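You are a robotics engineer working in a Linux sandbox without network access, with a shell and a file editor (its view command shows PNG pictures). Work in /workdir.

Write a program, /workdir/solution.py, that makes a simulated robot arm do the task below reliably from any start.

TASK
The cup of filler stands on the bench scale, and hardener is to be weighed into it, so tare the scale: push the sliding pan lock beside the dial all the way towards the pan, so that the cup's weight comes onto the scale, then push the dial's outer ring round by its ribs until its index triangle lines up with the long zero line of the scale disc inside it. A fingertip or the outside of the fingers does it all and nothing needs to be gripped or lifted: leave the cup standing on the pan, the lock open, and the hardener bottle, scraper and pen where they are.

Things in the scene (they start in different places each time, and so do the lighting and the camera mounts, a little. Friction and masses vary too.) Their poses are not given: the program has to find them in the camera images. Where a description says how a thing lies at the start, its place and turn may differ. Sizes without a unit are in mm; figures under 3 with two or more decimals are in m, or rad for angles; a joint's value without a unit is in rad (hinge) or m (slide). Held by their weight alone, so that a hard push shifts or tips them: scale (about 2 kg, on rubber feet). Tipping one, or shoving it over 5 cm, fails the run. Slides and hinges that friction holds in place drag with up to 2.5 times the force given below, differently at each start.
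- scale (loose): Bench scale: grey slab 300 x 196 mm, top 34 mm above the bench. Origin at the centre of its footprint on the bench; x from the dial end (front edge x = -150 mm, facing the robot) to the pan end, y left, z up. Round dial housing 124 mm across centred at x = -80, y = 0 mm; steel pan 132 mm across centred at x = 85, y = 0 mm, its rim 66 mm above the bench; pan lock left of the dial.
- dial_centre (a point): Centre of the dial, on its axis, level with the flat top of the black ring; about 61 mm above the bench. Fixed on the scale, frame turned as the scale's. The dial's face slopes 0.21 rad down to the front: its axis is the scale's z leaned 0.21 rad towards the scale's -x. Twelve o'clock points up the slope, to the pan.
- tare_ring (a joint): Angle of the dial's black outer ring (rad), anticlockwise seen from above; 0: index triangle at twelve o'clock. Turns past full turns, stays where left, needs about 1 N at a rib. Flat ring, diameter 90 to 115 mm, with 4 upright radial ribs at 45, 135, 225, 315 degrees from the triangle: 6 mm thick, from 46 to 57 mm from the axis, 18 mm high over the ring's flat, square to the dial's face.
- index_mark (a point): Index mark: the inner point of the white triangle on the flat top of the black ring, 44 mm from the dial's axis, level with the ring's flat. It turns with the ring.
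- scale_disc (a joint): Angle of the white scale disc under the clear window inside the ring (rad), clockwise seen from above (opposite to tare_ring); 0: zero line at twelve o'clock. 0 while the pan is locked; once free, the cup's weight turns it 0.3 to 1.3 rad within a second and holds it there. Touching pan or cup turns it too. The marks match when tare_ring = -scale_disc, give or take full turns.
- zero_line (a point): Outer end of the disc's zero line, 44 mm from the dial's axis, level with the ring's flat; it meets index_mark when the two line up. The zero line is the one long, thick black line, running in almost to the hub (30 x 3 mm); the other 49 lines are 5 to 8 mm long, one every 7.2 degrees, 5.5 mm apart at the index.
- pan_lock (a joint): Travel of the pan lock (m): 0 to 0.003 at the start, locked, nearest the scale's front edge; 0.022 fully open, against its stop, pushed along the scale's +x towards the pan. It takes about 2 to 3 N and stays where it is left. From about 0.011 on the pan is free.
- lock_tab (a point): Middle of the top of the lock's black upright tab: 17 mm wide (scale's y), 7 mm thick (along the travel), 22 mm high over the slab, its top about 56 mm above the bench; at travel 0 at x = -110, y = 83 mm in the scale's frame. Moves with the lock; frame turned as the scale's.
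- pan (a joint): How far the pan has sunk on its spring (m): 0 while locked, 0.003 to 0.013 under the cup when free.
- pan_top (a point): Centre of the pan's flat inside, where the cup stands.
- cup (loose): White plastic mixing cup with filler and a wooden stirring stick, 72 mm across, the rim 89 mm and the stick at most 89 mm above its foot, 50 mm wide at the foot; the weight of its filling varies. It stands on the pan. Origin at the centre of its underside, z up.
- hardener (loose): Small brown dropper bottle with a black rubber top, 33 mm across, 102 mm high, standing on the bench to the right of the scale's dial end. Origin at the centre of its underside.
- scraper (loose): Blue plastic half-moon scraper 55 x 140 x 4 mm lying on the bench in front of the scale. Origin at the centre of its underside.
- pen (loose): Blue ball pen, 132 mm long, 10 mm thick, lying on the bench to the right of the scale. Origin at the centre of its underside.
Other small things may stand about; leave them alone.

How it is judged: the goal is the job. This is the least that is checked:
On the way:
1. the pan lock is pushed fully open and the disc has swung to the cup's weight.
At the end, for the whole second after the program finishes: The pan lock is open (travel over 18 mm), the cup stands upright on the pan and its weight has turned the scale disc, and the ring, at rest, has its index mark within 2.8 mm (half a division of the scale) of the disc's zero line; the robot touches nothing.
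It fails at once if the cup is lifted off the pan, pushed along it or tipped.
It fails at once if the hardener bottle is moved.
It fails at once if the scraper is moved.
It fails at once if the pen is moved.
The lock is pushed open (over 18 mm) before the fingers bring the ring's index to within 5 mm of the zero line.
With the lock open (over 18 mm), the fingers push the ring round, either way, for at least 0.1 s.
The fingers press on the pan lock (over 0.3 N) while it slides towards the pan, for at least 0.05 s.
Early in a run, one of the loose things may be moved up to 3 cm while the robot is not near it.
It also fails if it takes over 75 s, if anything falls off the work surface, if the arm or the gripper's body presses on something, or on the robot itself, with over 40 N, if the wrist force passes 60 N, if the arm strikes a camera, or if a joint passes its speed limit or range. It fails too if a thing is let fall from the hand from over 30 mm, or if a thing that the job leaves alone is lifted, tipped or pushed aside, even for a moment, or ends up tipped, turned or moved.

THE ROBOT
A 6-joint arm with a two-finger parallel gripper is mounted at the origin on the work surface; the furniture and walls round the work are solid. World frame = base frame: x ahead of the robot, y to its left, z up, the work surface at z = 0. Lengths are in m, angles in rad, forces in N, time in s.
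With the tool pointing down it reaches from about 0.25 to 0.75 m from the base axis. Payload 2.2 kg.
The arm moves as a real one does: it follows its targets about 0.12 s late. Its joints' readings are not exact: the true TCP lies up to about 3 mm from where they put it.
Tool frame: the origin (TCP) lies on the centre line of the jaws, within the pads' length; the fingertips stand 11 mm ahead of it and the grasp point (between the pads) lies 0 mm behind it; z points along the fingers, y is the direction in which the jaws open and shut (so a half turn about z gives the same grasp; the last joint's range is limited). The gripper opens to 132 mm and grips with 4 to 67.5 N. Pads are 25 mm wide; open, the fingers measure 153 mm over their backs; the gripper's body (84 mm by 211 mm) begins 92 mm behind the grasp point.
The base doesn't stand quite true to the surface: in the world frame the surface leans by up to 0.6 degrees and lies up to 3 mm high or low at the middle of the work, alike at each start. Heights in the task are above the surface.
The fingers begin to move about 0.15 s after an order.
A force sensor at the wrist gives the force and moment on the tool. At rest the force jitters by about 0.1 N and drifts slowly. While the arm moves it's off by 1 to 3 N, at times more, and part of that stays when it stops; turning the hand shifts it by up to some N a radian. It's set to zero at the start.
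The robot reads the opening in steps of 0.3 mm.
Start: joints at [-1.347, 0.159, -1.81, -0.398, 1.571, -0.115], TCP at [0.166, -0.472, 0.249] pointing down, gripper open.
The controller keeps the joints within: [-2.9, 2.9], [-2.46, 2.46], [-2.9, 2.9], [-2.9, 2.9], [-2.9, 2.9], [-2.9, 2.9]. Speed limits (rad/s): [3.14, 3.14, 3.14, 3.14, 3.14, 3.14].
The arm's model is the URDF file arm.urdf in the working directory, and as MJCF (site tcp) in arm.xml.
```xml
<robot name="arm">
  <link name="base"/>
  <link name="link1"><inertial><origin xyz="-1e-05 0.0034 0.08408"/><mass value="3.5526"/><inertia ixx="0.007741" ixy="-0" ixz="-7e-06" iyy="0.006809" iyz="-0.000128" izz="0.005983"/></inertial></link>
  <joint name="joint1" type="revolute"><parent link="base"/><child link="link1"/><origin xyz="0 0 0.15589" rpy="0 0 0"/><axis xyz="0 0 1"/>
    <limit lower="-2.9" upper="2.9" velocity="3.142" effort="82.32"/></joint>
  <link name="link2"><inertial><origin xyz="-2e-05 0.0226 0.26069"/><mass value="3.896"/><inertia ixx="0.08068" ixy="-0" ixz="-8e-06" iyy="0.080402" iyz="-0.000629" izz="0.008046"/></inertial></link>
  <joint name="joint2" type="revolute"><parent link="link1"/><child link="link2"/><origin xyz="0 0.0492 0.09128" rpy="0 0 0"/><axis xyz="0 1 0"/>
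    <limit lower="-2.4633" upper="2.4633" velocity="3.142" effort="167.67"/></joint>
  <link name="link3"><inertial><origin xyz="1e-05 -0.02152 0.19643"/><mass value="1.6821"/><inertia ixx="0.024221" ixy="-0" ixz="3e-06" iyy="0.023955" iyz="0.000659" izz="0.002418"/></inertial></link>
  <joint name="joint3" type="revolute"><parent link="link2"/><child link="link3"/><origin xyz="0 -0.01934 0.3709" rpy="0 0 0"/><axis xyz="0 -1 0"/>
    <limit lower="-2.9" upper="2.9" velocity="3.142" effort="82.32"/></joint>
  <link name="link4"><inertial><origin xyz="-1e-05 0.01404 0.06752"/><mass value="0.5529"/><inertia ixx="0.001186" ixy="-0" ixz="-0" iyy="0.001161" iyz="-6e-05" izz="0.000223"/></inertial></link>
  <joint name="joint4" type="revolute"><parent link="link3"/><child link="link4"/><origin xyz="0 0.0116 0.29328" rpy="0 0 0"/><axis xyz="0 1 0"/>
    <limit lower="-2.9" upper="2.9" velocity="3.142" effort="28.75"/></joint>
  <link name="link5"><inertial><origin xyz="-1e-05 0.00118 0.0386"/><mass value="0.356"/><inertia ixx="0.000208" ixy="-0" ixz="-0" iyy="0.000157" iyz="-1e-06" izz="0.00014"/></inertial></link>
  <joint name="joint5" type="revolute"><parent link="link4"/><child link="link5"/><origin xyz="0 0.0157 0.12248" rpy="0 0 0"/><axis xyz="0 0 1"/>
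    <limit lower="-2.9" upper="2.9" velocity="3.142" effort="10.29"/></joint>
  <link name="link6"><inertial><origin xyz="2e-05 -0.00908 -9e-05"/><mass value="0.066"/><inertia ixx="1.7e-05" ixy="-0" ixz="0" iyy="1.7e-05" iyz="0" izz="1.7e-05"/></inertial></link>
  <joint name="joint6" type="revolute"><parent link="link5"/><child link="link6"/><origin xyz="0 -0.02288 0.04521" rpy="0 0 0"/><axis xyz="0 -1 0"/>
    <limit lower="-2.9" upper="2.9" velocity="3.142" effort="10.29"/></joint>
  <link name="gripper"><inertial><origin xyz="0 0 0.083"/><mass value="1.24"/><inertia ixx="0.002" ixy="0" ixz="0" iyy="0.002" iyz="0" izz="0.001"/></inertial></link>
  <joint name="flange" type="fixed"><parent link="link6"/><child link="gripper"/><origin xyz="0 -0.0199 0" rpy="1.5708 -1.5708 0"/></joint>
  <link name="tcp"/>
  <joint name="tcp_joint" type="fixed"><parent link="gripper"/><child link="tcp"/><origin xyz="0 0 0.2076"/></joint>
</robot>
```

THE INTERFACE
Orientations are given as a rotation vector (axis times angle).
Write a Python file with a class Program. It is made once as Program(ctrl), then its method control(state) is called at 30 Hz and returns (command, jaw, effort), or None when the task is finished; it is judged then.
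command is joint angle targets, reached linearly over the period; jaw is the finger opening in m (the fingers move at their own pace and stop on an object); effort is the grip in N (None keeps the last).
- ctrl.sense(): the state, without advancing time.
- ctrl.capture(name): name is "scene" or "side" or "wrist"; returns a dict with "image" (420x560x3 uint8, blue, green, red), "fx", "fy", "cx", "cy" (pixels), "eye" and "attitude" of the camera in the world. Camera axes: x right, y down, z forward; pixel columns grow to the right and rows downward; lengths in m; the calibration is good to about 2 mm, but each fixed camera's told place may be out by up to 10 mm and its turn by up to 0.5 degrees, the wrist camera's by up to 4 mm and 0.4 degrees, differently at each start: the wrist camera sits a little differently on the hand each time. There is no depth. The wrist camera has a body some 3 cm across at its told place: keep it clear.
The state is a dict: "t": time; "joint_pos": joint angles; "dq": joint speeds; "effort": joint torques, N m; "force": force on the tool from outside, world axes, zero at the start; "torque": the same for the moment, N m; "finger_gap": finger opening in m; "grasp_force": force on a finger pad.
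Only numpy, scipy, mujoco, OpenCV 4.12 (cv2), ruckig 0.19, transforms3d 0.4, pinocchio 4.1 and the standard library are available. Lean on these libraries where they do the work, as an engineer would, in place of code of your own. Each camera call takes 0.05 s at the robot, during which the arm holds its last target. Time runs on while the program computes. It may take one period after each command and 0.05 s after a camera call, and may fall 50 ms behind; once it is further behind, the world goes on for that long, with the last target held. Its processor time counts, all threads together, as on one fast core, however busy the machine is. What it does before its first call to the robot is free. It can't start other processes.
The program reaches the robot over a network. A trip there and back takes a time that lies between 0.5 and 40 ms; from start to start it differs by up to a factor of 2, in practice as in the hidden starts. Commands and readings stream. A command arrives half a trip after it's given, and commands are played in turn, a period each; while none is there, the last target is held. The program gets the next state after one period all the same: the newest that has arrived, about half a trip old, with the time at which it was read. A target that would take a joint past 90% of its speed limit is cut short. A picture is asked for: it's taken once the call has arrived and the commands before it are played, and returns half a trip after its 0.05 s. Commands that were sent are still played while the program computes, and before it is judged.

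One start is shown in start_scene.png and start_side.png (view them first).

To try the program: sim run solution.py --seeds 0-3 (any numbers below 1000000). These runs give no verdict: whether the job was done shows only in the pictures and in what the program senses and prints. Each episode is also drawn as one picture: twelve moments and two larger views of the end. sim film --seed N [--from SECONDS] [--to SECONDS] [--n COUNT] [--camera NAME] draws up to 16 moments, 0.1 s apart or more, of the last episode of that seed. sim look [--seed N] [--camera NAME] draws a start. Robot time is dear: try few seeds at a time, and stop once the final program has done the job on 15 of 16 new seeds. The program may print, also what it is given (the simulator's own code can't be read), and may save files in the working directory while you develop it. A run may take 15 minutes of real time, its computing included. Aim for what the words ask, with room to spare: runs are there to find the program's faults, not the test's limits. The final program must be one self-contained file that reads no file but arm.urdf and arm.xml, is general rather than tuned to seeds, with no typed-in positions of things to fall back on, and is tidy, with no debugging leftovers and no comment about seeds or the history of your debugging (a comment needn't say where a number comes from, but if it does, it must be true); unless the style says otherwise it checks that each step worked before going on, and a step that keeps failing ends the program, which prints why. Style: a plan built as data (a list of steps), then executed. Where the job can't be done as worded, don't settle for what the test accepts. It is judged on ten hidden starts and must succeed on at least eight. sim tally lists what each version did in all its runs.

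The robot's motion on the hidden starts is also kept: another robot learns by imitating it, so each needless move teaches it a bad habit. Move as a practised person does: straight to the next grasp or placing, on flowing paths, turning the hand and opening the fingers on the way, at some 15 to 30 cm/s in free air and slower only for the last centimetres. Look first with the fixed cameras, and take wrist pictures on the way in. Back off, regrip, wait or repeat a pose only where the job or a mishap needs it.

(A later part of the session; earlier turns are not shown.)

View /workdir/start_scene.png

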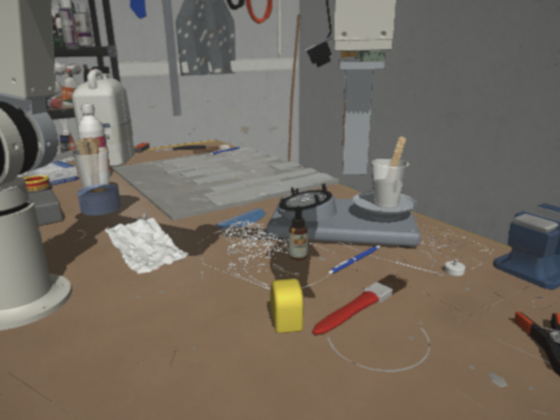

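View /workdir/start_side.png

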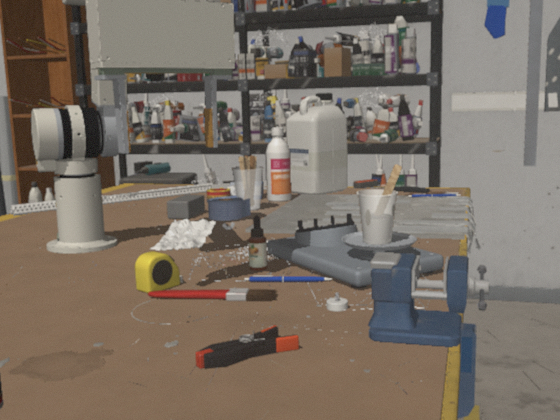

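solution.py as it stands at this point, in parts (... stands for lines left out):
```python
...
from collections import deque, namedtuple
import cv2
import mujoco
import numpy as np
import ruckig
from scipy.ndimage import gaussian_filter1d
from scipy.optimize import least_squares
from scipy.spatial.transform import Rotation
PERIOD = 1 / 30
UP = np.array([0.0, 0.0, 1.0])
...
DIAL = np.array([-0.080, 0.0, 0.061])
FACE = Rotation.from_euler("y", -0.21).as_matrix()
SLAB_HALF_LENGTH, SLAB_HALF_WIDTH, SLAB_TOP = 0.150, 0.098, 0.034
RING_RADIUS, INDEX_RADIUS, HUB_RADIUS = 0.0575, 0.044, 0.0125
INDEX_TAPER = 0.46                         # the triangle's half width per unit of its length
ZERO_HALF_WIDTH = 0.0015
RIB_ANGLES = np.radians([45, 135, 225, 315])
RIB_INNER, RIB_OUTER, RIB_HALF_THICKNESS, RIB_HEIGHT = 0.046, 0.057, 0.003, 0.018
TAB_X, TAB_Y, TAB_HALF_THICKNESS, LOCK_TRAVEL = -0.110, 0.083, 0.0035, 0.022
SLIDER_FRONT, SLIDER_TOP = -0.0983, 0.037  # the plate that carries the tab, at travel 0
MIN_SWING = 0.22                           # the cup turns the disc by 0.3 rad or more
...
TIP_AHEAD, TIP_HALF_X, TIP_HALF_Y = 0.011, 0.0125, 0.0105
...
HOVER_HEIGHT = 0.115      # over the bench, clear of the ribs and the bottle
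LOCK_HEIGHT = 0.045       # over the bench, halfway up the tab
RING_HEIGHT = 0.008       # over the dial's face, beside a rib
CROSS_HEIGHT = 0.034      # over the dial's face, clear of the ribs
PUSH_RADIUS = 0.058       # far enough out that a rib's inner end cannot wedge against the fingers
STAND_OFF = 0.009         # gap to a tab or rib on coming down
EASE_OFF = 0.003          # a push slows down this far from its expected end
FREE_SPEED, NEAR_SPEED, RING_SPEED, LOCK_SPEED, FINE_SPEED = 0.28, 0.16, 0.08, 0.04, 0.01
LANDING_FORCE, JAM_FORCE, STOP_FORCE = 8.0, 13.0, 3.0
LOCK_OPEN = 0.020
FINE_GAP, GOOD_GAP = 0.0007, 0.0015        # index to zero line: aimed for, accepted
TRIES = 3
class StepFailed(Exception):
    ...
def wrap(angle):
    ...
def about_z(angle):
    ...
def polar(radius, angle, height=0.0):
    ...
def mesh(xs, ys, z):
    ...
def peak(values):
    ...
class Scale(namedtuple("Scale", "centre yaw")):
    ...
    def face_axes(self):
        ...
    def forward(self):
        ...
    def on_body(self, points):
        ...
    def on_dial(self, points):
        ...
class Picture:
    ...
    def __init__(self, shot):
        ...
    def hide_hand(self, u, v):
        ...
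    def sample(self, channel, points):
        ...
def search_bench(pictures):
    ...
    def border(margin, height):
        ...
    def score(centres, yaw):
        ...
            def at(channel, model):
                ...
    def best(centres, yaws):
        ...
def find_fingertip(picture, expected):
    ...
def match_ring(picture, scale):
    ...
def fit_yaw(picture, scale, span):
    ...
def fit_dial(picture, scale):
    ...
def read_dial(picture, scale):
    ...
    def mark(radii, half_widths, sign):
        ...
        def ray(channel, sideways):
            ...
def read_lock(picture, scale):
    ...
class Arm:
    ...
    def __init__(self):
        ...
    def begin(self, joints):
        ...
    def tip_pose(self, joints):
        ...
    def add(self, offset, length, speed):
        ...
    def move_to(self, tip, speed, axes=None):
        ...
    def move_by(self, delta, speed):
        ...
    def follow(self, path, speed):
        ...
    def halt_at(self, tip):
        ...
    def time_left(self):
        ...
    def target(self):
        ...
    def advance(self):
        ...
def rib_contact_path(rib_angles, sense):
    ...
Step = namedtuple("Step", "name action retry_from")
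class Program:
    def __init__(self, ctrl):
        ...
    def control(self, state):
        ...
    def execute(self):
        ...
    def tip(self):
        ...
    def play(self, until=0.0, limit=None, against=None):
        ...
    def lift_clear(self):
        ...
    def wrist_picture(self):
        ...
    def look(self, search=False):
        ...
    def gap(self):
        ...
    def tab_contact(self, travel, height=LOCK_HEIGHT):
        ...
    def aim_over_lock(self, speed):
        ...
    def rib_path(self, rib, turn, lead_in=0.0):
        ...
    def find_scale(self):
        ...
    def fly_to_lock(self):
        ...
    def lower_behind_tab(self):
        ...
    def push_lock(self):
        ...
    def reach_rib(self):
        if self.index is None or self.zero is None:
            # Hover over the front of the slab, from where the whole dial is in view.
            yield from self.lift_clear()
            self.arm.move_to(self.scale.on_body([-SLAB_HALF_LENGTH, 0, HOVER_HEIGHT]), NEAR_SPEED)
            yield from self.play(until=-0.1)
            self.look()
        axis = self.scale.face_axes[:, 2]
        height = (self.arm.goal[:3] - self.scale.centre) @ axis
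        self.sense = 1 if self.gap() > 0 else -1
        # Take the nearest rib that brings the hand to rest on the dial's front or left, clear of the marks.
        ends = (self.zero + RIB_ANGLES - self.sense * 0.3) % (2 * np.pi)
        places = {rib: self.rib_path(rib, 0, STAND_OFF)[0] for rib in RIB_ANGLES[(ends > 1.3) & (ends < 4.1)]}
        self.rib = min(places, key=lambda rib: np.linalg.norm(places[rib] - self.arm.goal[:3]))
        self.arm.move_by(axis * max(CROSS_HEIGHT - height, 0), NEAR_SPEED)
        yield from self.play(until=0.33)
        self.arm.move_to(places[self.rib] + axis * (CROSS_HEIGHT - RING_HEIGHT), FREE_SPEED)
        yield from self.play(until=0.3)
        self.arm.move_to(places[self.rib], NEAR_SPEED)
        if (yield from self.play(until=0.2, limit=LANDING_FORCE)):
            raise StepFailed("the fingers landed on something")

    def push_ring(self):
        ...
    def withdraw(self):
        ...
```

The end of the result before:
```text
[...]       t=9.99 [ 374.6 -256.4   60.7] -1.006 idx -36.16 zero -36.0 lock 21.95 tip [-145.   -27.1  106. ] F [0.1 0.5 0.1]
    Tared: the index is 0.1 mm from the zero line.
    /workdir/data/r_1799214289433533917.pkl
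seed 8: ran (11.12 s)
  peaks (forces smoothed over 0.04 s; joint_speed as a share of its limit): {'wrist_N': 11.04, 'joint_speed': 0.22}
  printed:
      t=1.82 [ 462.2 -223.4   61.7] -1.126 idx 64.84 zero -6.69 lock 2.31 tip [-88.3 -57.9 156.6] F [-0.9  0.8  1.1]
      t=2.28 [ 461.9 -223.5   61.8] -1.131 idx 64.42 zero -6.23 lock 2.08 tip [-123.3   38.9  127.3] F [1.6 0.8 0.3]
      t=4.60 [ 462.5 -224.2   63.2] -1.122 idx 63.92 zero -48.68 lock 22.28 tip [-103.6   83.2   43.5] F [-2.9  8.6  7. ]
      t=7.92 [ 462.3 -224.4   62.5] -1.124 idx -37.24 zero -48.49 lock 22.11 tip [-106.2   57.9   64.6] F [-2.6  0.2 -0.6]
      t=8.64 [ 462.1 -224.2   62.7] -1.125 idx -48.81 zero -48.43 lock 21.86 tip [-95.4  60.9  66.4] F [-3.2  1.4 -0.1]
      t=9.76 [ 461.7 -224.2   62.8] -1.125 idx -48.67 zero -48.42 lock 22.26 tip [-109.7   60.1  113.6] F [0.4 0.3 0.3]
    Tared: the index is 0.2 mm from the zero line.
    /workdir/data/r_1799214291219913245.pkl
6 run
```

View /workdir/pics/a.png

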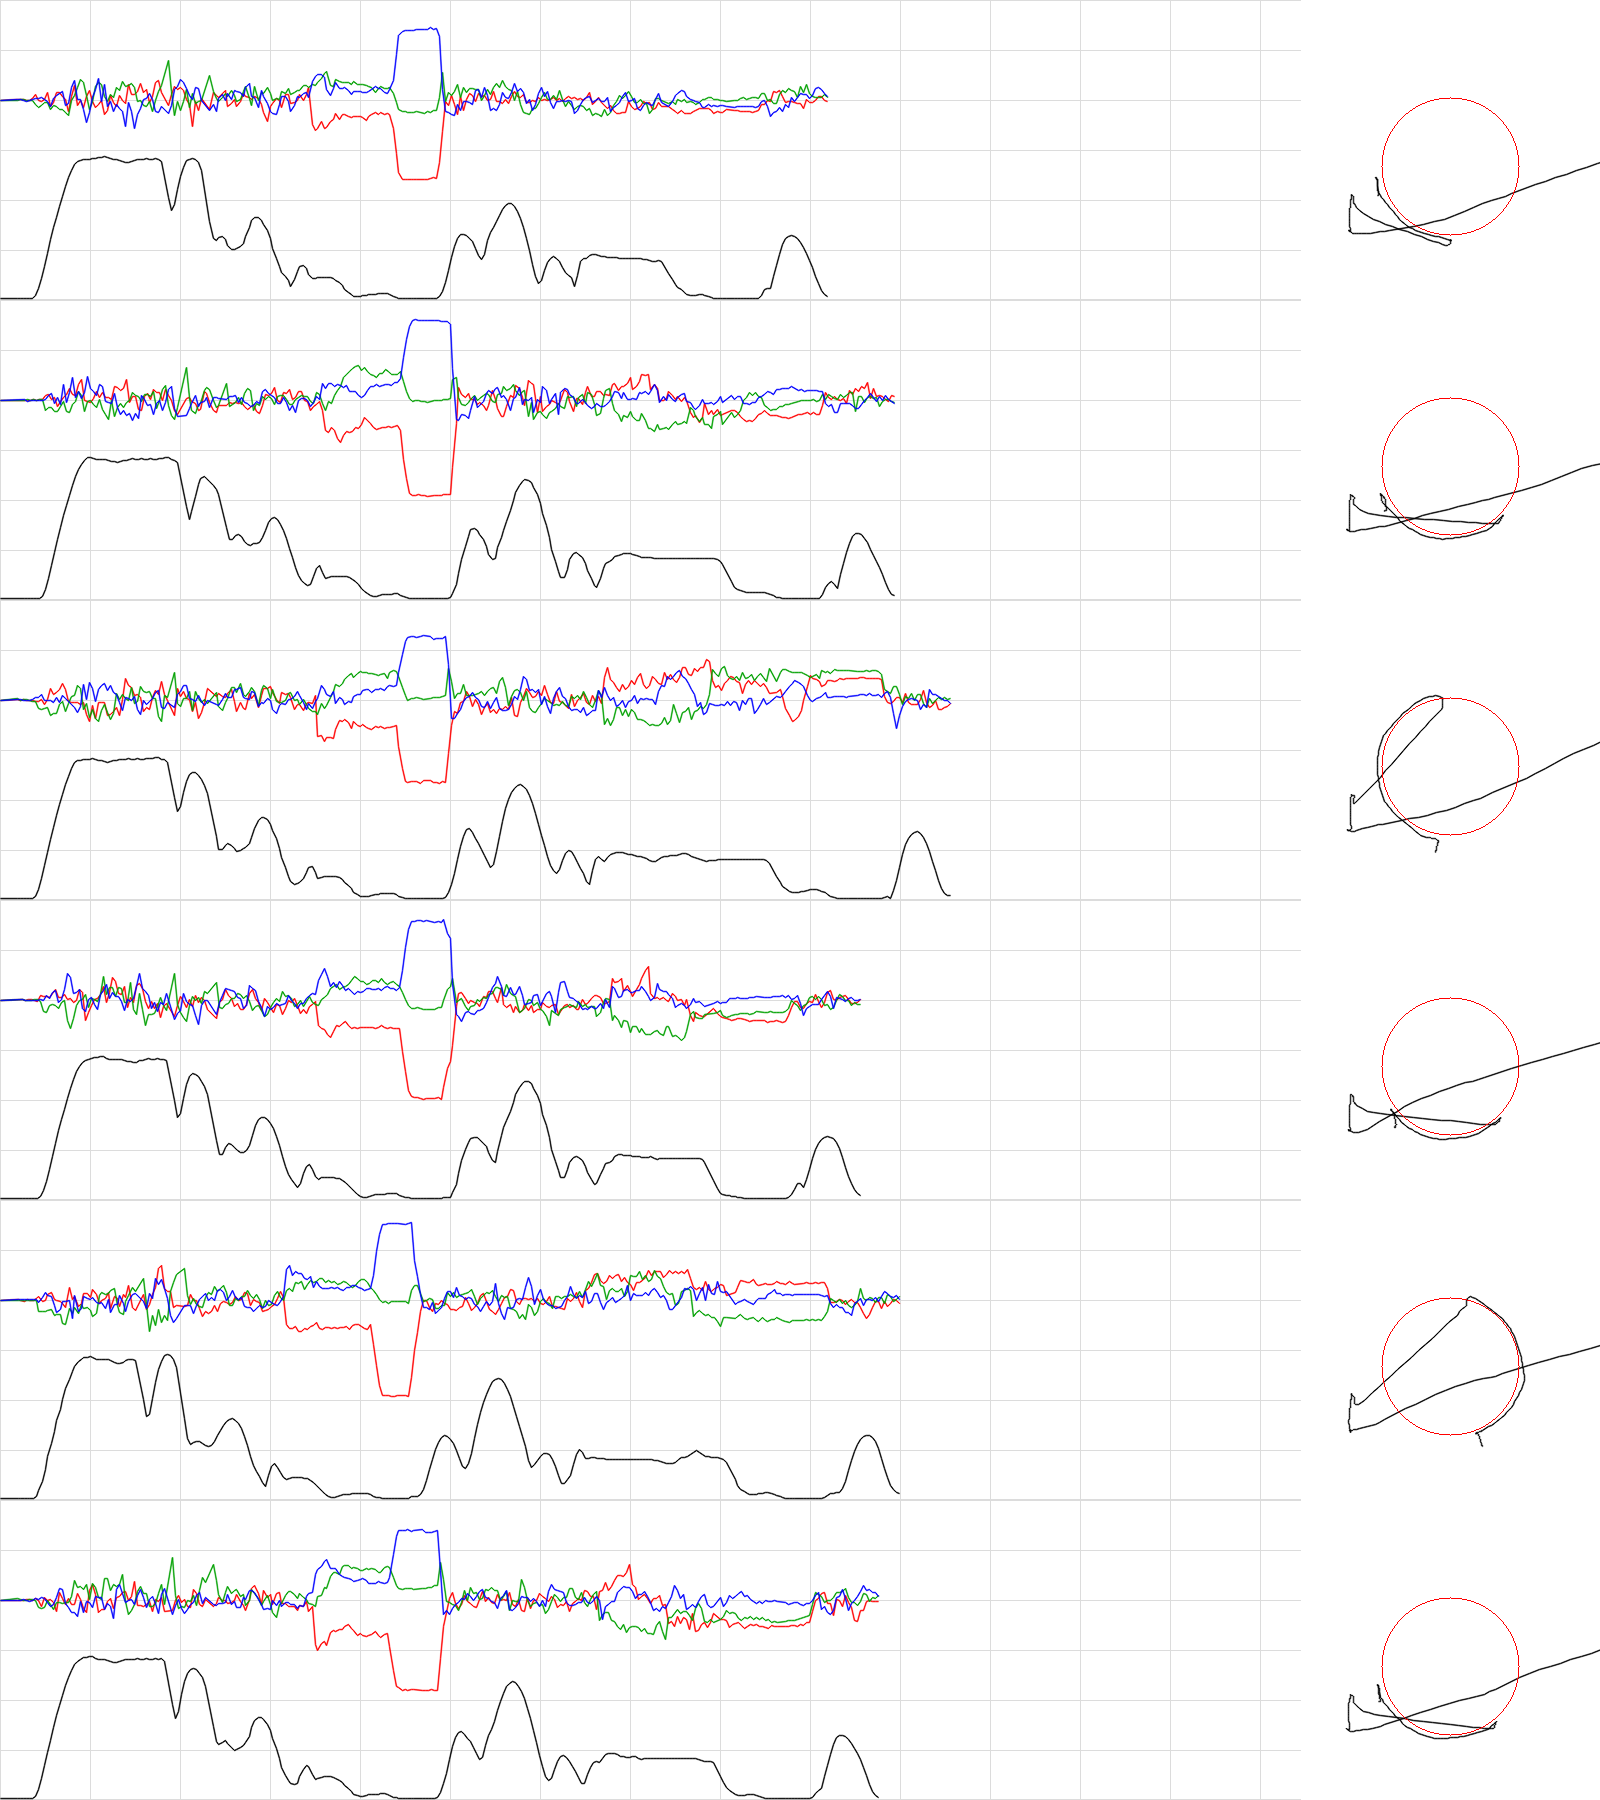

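```bash
cd /workdir; cat > dev/fault.py <<'E'

_Q=Program
class Program(_Q):
    n1=n2=0
    def find_scale(s):
        yield from super().find_scale()
        s.scale=Scale(s.scale.centre+[-.03,-.025,0],s.scale.yaw+.3)
    def push_lock(s):
        s.n1+=1
        if s.n1==1:
            s.arm.move_to(s.tab_contact(.008),LOCK_SPEED);yield from s.play();raise StepFailed('injected')
        yield from super().push_lock()
    def push_ring(s):
        s.n2+=1
        if s.n2==1:
            s.arm.follow(s.rib_path(s.rib,s.gap()+s.sense*.07,STAND_OFF),RING_SPEED);yield from s.play(-.2);s.look()
            s.arm.follow(s.rib_path(s.rib,-s.sense*.07),LOCK_SPEED);yield from s.play(.2);return
        yield from super().push_ring()
E
cat solution.py dev/tail.py dev/fault.py > dev/dbg2.py; sim run dev/dbg2.py --seeds 9-10 | grep -v drawn; sed -n 1,60p solution.py
```

```text
seed 9: ran (17.84 s)
  peaks (forces smoothed over 0.04 s; joint_speed as a share of its limit): {'wrist_N': 11.19, 'joint_speed': 0.38}
  printed:
      t=1.43 [ 406.6 -280.7   63. ] -1.293 idx 49.7 zero -6.89 lock -0.48 tip [-75.3 -92.7 166.3] F [-0.8  0.3 -0.6]
      t=1.88 [ 407.3 -280.7   61.4] -1.3 idx 48.86 zero -6.64 lock -0.5 tip [-125.8    4.4  131.2] F [ 0.   1.  -0.1]
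    'push the lock open' failed: injected
      t=4.30 [ 406.5 -281.7   63.6] -1.293 idx 48.18 zero -7.18 lock 8.28 tip [-117.6   83.5  111.2] F [-0.3 -0.1 -0.3]
      t=4.53 [ 406.4 -281.5   63.5] -1.293 idx 48.21 zero -7.07 lock 8.47 tip [-117.3   83.8  112.4] F [-0.3  0.  -0.5]
      t=6.84 [ 406.8 -281.5   63.3] -1.292 idx 48.11 zero -50.5 lock 22.01 tip [-104.1   82.8   45. ] F [-3.   8.2  6.8]
      t=10.33 [ 406.6 -281.5   63.1] -1.294 idx -56.82 zero -50.36 lock 21.72 tip [-88.9  60.5  67.7] F [-1.3  2.1  0.3]
      t=11.45 [ 406.3 -281.5   63. ] -1.292 idx -56.82 zero -50.47 lock 22.05 tip [-102.4   58.5  114.4] F [-0.1 -0.3  0. ]
    'withdraw and check' failed: the index is 4.9 mm from the zero line
      t=12.91 [ 406.  -281.4   62.4] -1.299 idx -55.76 zero -49.99 lock 21.72 tip [-150.3    1.4  116.2] F [-0.3 -0.4  0. ]
      t=14.12 [ 406.1 -281.2   62.2] -1.293 idx -56.31 zero -50.39 lock 22.39 tip [-132.    30.1   59.4] F [0.2 0.3 0.6]
      t=14.52 [ 406.3 -281.2   62.5] -1.293 idx -54.97 zero -50.37 lock 22.39 tip [-136.5   21.9   55.8] F [ 2.1  2.2 -1.2]
      t=15.33 [ 406.3 -281.2   62. ] -1.293 idx -50.27 zero -50.32 lock 22.44 tip [-137.5   17.5   56.7] F [ 2.1 -1.   0.6]
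      t=16.48 [ 406.1 -281.4   62.3] -1.29 idx -50.34 zero -50.54 lock 22.69 tip [-147.2   20.9  104. ] F [-0.3  0.  -0.1]
    Tared: the index is 0.2 mm from the zero line.
    /workdir/data/r_1799214333726936388.pkl
seed 10: ran (18.7 s)
  peaks (forces smoothed over 0.04 s; joint_speed as a share of its limit): {'wrist_N': 10.41, 'joint_speed': 0.34}
  printed:
      t=1.52 [ 386.4 -235.8   59.8] -1.03 idx 104.11 zero -4.29 lock 0.98 tip [-87.9 -82.1 166.5] F [ 0.6 -0.8 -0.5]
      t=1.98 [ 386.7 -236.    58.1] -1.03 idx 103.92 zero -4.21 lock 1.39 tip [-127.6   20.4  133.6] F [-0.9  1.5 -0.6]
    'push the lock open' failed: injected
      t=4.40 [ 386.9 -236.2   59. ] -1.028 idx 104.02 zero -4.42 lock 6.96 tip [-118.1   82.3  115.5] F [-0.  -0.1 -0.1]
      t=4.66 [ 387.  -236.1   59.2] -1.027 idx 104.07 zero -4.62 lock 7.02 tip [-117.6   82.5  117. ] F [-0.4 -0.5 -0.4]
      t=7.08 [ 387.2 -236.4   58.8] -1.026 idx 104.27 zero -30.9 lock 22.19 tip [-103.    83.2   45.2] F [-4.2  6.8  6.5]
      t=11.19 [ 386.8 -235.8   57.9] -1.029 idx -34.55 zero -30.8 lock 22.19 tip [-135.3  -23.7   58.1] F [-0.8 -2.  -0.1]
      t=12.35 [ 386.6 -235.6   58. ] -1.031 idx -34.39 zero -30.67 lock 22.06 tip [-143.1  -29.1  106. ] F [ 0.4 -0.5 -0.2]
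    'withdraw and check' failed: the index is 2.9 mm from the zero line
      t=14.00 [ 386.7 -236.    57.9] -1.031 idx -34.45 zero -30.44 lock 22.38 tip [-150.5    0.4  115.2] F [ 0.1 -0.1 -0.1]
      t=15.09 [ 386.8 -236.    58.1] -1.032 idx -34.62 zero -30.52 lock 22.19 tip [-139.    12.4   56.7] F [ 1.4 -0.  -0.2]
      t=15.51 [ 386.8 -236.    58. ] -1.032 idx -34.5 zero -30.5 lock 22.15 tip [-140.1    4.    56.6] F [ 0.3  0.2 -0.4]
      t=16.23 [ 386.8 -235.9   58.1] -1.032 idx -30.64 zero -30.54 lock 22.08 tip [-140.4    0.4   56. ] F [2.2 0.1 0.8]
      t=17.35 [ 386.6 -235.8   57.9] -1.033 idx -30.45 zero -30.45 lock 22.16 tip [-150.7    2.6  104.4] F [-0.1 -0.3 -0. ]
    Tared: the index is 0.0 mm from the zero line.
    /workdir/data/r_1799214330086804714.pkl
2 run
"""Tare the bench scale: slide the pan lock open, then push the ring's index onto the zero line.

The closed fingers do both pushes, with the hand held square to the dial's face. That keeps the
gripper's body away from the cup and the dial in view of the wrist camera.
Angles on the dial run anticlockwise from twelve o'clock.
"""
from collections import deque, namedtuple

import cv2
import mujoco
import numpy as np
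import ruckig
from scipy.ndimage import gaussian_filter1d
from scipy.optimize import least_squares
from scipy.spatial.transform import Rotation

PERIOD = 1 / 30
UP = np.array([0.0, 0.0, 1.0])

# The scale, in its own frame.
DIAL = np.array([-0.080, 0.0, 0.061])
FACE = Rotation.from_euler("y", -0.21).as_matrix()
SLAB_HALF_LENGTH, SLAB_HALF_WIDTH, SLAB_TOP = 0.150, 0.098, 0.034
RING_RADIUS, INDEX_RADIUS, HUB_RADIUS = 0.0575, 0.044, 0.0125
INDEX_TAPER = 0.46                         # the triangle's half width per unit of its length
ZERO_HALF_WIDTH = 0.0015
RIB_ANGLES = np.radians([45, 135, 225, 315])
RIB_INNER, RIB_OUTER, RIB_HALF_THICKNESS, RIB_HEIGHT = 0.046, 0.057, 0.003, 0.018
TAB_X, TAB_Y, TAB_HALF_THICKNESS, LOCK_TRAVEL = -0.110, 0.083, 0.0035, 0.022
SLIDER_FRONT, SLIDER_TOP = -0.0983, 0.037  # the plate that carries the tab, at travel 0
MIN_SWING = 0.22                           # the cup turns the disc by 0.3 rad or more

# The closed fingers, in the tool frame.
TIP_AHEAD, TIP_HALF_X, TIP_HALF_Y = 0.011, 0.0125, 0.0105

# Where the fingertip goes.
HOVER_HEIGHT = 0.115      # over the bench, clear of the ribs and the bottle
LOCK_HEIGHT = 0.045       # over the bench, halfway up the tab
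RING_HEIGHT = 0.008       # over the dial's face, beside a rib
CROSS_HEIGHT = 0.034      # over the dial's face, clear of the ribs
PUSH_RADIUS = 0.058       # far enough out that a rib's inner end cannot wedge against the fingers
STAND_OFF = 0.009         # gap to a tab or rib on coming down
EASE_OFF = 0.003          # a push slows down this far from its expected end

FREE_SPEED, NEAR_SPEED, RING_SPEED, LOCK_SPEED, FINE_SPEED = 0.28, 0.16, 0.08, 0.04, 0.01
LANDING_FORCE, JAM_FORCE, STOP_FORCE = 8.0, 13.0, 3.0
LOCK_OPEN = 0.020
FINE_GAP, GOOD_GAP = 0.0007, 0.0015        # index to zero line: aimed for, accepted
TRIES = 3


class StepFailed(Exception):
    pass


def wrap(angle):
    return (angle + np.pi) % (2 * np.pi) - np.pi


def about_z(angle):
```

```bash
cd /workdir; sed -i 's/^CROSS_HEIGHT = 0.034      # over/CROSS_HEIGHT = RIB_HEIGHT + 0.016   # over/' solution.py
sed -i 's/^        ends = (self.zero + RIB_ANGLES - self.sense \* 0.3) % (2 \* np.pi)/        ends = (self.zero + RIB_ANGLES - self.sense * TIP_HALF_X * 1.4 \/ PUSH_RADIUS) % (2 * np.pi)/' solution.py
sed -i 's/self.sense \* TIP_HALF_X \* 1.4 \/ PUSH_RADIUS) % (2 \* np.pi)/self.sense * TRAIL) % (2 * np.pi)/; s/^STAND_OFF = /TRAIL = 0.3               # rough angle from a rib back to the middle of the fingers pushing it\nSTAND_OFF = /' solution.py
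grep -n -i "debug\|seed\|print" solution.py; sed -n '/^class Program/,$p' solution.py; sim run solution.py --seeds 100-107
```

```text
441:                print(f"'{step.name}' failed: {failure}")
445:                    print(f"Giving up: '{step.name}' failed {TRIES} times.")
448:        print(f"Tared: the index is {1000 * abs(self.gap()) * INDEX_RADIUS:.1f} mm from the zero line.")
class Program:
    def __init__(self, ctrl):
        cv2.setNumThreads(1)
        self.ctrl = ctrl
        self.arm = Arm()
        self.state = None
        self.forces = deque(maxlen=4)
        self.tip_in_camera = self.corner_in_camera = None    # as the told camera mount has them
        self.corner_pixels = []                              # where the fingertip's corner is seen
        self.scale = self.index = self.zero = self.travel = None
        self.rib = self.sense = None                         # the rib pushed, and which way
        self.plan = [
            Step("find the scale", self.find_scale, "find the scale"),
            Step("fly to the lock", self.fly_to_lock, "find the scale"),
            Step("lower behind the tab", self.lower_behind_tab, "fly to the lock"),
            Step("push the lock open", self.push_lock, "fly to the lock"),
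            Step("reach behind a rib", self.reach_rib, "reach behind a rib"),
            Step("push the ring round", self.push_ring, "reach behind a rib"),
            Step("withdraw and check", self.withdraw, "reach behind a rib"),
        ]
        self.run = self.execute()

    def control(self, state):
        self.state = state
        self.forces.append(state["force"])
        joints = next(self.run, None)
        return None if joints is None else (joints, 0.0, 20.0)

    def execute(self):
        """Run the plan. A failed step lifts the hand clear and goes back to its retry point."""
        self.arm.begin(self.state["joint_pos"])
        tip, axes = self.arm.tip_pose(self.state["joint_pos"])
        camera = Picture(self.ctrl.capture("wrist"))
        self.tip_in_camera = camera.axes.T @ (tip - camera.eye)
        self.corner_in_camera = camera.axes.T @ (tip + TIP_HALF_X * axes[:, 0] - camera.eye)
        names = [step.name for step in self.plan]
        failures = dict.fromkeys(names, 0)
        k = 0
        while k < len(self.plan):
            step = self.plan[k]
            try:
                yield from step.action()
                k += 1
            except StepFailed as failure:
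                failures[step.name] += 1
                print(f"'{step.name}' failed: {failure}")
                self.index = self.zero = None
                yield from self.lift_clear()
                if failures[step.name] == TRIES:
                    print(f"Giving up: '{step.name}' failed {TRIES} times.")
                    return
                k = names.index(step.retry_from)
        print(f"Tared: the index is {1000 * abs(self.gap()) * INDEX_RADIUS:.1f} mm from the zero line.")

    # Moving and looking

    def tip(self):
        return self.arm.tip_pose(self.state["joint_pos"])[0]

    def play(self, until=0.0, limit=None, against=None):
        """Move until the strokes have `until` seconds left (negative: that long past their end).

        Halts and returns True if the force (its part along `against`, if given) changes by over `limit`.
        """
        before = np.mean(self.forces, axis=0)
        for _ in range(int(np.ceil((self.arm.time_left() - until) / PERIOD))):
            yield self.arm.advance()
            change = self.state["force"] - before
            if limit and (np.linalg.norm(change) if against is None else change @ against) > limit:
                self.arm.halt_at(self.tip())
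                return True
        return False

    def lift_clear(self):
        self.arm.move_by(UP * max(HOVER_HEIGHT - self.arm.goal[2], 0), NEAR_SPEED)
        yield from self.play(until=-0.2)

    def wrist_picture(self):
        """A picture with the camera's place corrected by where it sees the fingertip, and the tip's place."""
        picture = Picture(self.ctrl.capture("wrist"))
        tip = picture.eye + picture.axes @ self.tip_in_camera
        depth = self.corner_in_camera[2]
        expected = (picture.matrix @ self.corner_in_camera)[:2] / depth
        seen = find_fingertip(picture, expected)
        if seen is not None:
            self.corner_pixels.append(seen)
        pixel = np.median(self.corner_pixels, axis=0) if self.corner_pixels else expected
        picture.eye = picture.eye - picture.axes[:, :2] @ ((pixel - expected) / np.diag(picture.matrix)[:2] * depth)
        picture.hide_hand(*pixel)
        return picture, tip

    def look(self, search=False):
        """Update the scale's pose and readings from a wrist picture. Returns the tip's place then."""
        picture, tip = self.wrist_picture()
        scale = None if search else fit_dial(picture, self.scale)
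        if scale is None:
            scale, _ = fit_yaw(picture, match_ring(picture, self.scale), 0.7)
            scale = fit_dial(picture, match_ring(picture, scale))
        if scale is None:
            raise StepFailed("the wrist camera does not see the dial")
        scale, strength = fit_yaw(picture, scale, 0.1)
        if strength < 0.1:
            raise StepFailed("the wrist camera does not see the scale's outline")
        self.scale = scale
        self.index, self.zero = read_dial(picture, scale)
        self.travel = read_lock(picture, scale)
        return tip

    def gap(self):
        """Turn that the ring still needs."""
        if self.index is None or self.zero is None:
            raise StepFailed("the index or the zero line is not in view")
        return wrap(self.zero - self.index)

    def tab_contact(self, travel, height=LOCK_HEIGHT):
        return self.scale.on_body([TAB_X + travel - TAB_HALF_THICKNESS - TIP_HALF_X * FACE[0, 0], TAB_Y, height])

    def aim_over_lock(self, speed):
        self.arm.move_to(self.tab_contact(-STAND_OFF, HOVER_HEIGHT), speed,
                         self.scale.face_axes @ np.diag([1.0, -1.0, -1.0]))

    def rib_path(self, rib, turn, lead_in=0.0):
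        """Fingertip path that pushes a rib through a turn, from `lead_in` metres short of touching it."""
        angles = self.index + rib + np.linspace(-self.sense * lead_in / PUSH_RADIUS, turn, 90)
        return self.scale.on_dial(rib_contact_path(angles, self.sense))

    # The steps

    def find_scale(self):
        self.scale = search_bench([Picture(self.ctrl.capture(name)) for name in ("scene", "side")])
        yield self.arm.advance()

    def fly_to_lock(self):
        self.aim_over_lock(FREE_SPEED)
        yield from self.play(until=0.75)
        try:
            self.look(search=True)
            self.aim_over_lock(NEAR_SPEED)
        except StepFailed:
            yield from self.play()      # the hand can hide the dial on the way; it cannot over the lock
        yield from self.play(until=0.35)
        self.look()

    def lower_behind_tab(self):
        self.aim_over_lock(NEAR_SPEED)
        yield from self.play(until=0.45)
        self.arm.move_by(UP * (LOCK_HEIGHT - HOVER_HEIGHT), NEAR_SPEED)
        if (yield from self.play(until=0.3, limit=LANDING_FORCE)):
            raise StepFailed("the fingers landed on something")

    def push_lock(self):
        self.arm.move_to(self.tab_contact(LOCK_TRAVEL - EASE_OFF), LOCK_SPEED)
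        if (yield from self.play(until=0.12, limit=JAM_FORCE)):
            raise StepFailed("the lock does not give way")
        self.arm.move_to(self.tab_contact(LOCK_TRAVEL + 0.005), FINE_SPEED)
        at_stop = yield from self.play(until=-0.15, limit=STOP_FORCE, against=-self.scale.forward)
        self.arm.move_by(-0.003 * self.scale.forward, LOCK_SPEED)
        yield from self.play(until=0.15)
        index = self.index
        self.look()
        if self.index is None:          # hidden by the hand here, and not moved since the last picture
            self.index = index
        if not at_stop or self.travel is None or self.travel < LOCK_OPEN:
            raise StepFailed("the lock has not reached its stop")
        if self.zero is None or self.zero > -MIN_SWING:
            raise StepFailed("the disc has not swung to the cup's weight")

    def reach_rib(self):
        if self.index is None or self.zero is None:
            # Hover over the front of the slab, from where the whole dial is in view.
            yield from self.lift_clear()
            self.arm.move_to(self.scale.on_body([-SLAB_HALF_LENGTH, 0, HOVER_HEIGHT]), NEAR_SPEED)
            yield from self.play(until=-0.1)
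            self.look()
        axis = self.scale.face_axes[:, 2]
        height = (self.arm.goal[:3] - self.scale.centre) @ axis
        self.sense = 1 if self.gap() > 0 else -1
        # Take the nearest rib that brings the hand to rest on the dial's front or left, clear of the marks.
        ends = (self.zero + RIB_ANGLES - self.sense * TRAIL) % (2 * np.pi)
        places = {rib: self.rib_path(rib, 0, STAND_OFF)[0] for rib in RIB_ANGLES[(ends > 1.3) & (ends < 4.1)]}
        self.rib = min(places, key=lambda rib: np.linalg.norm(places[rib] - self.arm.goal[:3]))
        self.arm.move_by(axis * max(CROSS_HEIGHT - height, 0), NEAR_SPEED)
        yield from self.play(until=0.33)
        self.arm.move_to(places[self.rib] + axis * (CROSS_HEIGHT - RING_HEIGHT), FREE_SPEED)
        yield from self.play(until=0.3)
        self.arm.move_to(places[self.rib], NEAR_SPEED)
        if (yield from self.play(until=0.2, limit=LANDING_FORCE)):
            raise StepFailed("the fingers landed on something")

    def push_ring(self):
        start = self.index
        short = self.sense * EASE_OFF / PUSH_RADIUS
        self.arm.follow(self.rib_path(self.rib, self.gap() - short, STAND_OFF), RING_SPEED)
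        jammed = yield from self.play(until=0.15, limit=JAM_FORCE)
        for look in range(8):
            if jammed:
                raise StepFailed("the ring does not give way")
            tip = self.look()
            if look > 0 and self.sense * self.gap() * INDEX_RADIUS < FINE_GAP:
                break
            rest = self.rib_path(self.rib, self.gap())
            touching = abs(wrap(self.index - start)) > 0.03
            if touching or look > 0:
                self.arm.move_to(tip + rest[-1] - rest[0], 2 * FINE_SPEED)
            jammed = yield from self.play(until=-0.2, limit=JAM_FORCE)
        self.arm.follow(self.rib_path(self.rib, -self.sense * 0.004 / PUSH_RADIUS), LOCK_SPEED)
        yield from self.play(until=0.2)

    def withdraw(self):
        self.arm.move_by(self.scale.face_axes[:, 2] * 0.05, NEAR_SPEED)
        yield from self.play(until=-0.1)
        self.look()
        miss = abs(self.gap()) * INDEX_RADIUS
        if miss > GOOD_GAP:
            raise StepFailed(f"the index is {1000 * miss:.1f} mm from the zero line")
seed 100: ran (11.94 s)
  peaks (forces smoothed over 0.04 s; joint_speed as a share of its limit): {'wrist_N': 10.8, 'joint_speed': 0.19}
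  printed:
    Tared: the index is 0.7 mm from the zero line.
seed 101: ran (12.23 s)
  peaks (forces smoothed over 0.04 s; joint_speed as a share of its limit): {'wrist_N': 11.4, 'joint_speed': 0.25}
  printed:
    Tared: the index is 1.3 mm from the zero line.
seed 102: ran (11.05 s)
  peaks (forces smoothed over 0.04 s; joint_speed as a share of its limit): {'wrist_N': 9.98, 'joint_speed': 0.23}
  printed:
    Tared: the index is 0.1 mm from the zero line.
seed 103: ran (10.81 s)
  peaks (forces smoothed over 0.04 s; joint_speed as a share of its limit): {'wrist_N': 11.7, 'joint_speed': 0.25}
  printed:
    Tared: the index is 0.6 mm from the zero line.
seed 104: ran (11.65 s)
  peaks (forces smoothed over 0.04 s; joint_speed as a share of its limit): {'wrist_N': 11.71, 'joint_speed': 0.22}
  printed:
    Tared: the index is 0.4 mm from the zero line.
seed 105: ran (11.94 s)
  peaks (forces smoothed over 0.04 s; joint_speed as a share of its limit): {'wrist_N': 13.35, 'joint_speed': 0.22}
  printed:
    Tared: the index is 0.7 mm from the zero line.
seed 106: ran (12.09 s)
  peaks (forces smoothed over 0.04 s; joint_speed as a share of its limit): {'wrist_N': 11.96, 'joint_speed': 0.21}
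  printed:
    Tared: the index is 0.4 mm from the zero line.
seed 107: ran (10.72 s)
  peaks (forces smoothed over 0.04 s; joint_speed as a share of its limit): {'wrist_N': 10.23, 'joint_speed': 0.24}
  printed:
    Tared: the index is 0.2 mm from the zero line.
seed 100 drawn, picture: /workdir/pics/film_36_100.png
seed 101 drawn, picture: /workdir/pics/film_36_101.png
seed 102 drawn, picture: /workdir/pics/film_36_102.png
seed 103 drawn, picture: /workdir/pics/film_36_103.png
seed 104 drawn, picture: /workdir/pics/film_36_104.png
seed 105 drawn, picture: /workdir/pics/film_36_105.png
seed 106 drawn, picture: /workdir/pics/film_36_106.png
seed 107 drawn, picture: /workdir/pics/film_36_107.png
8 run
```

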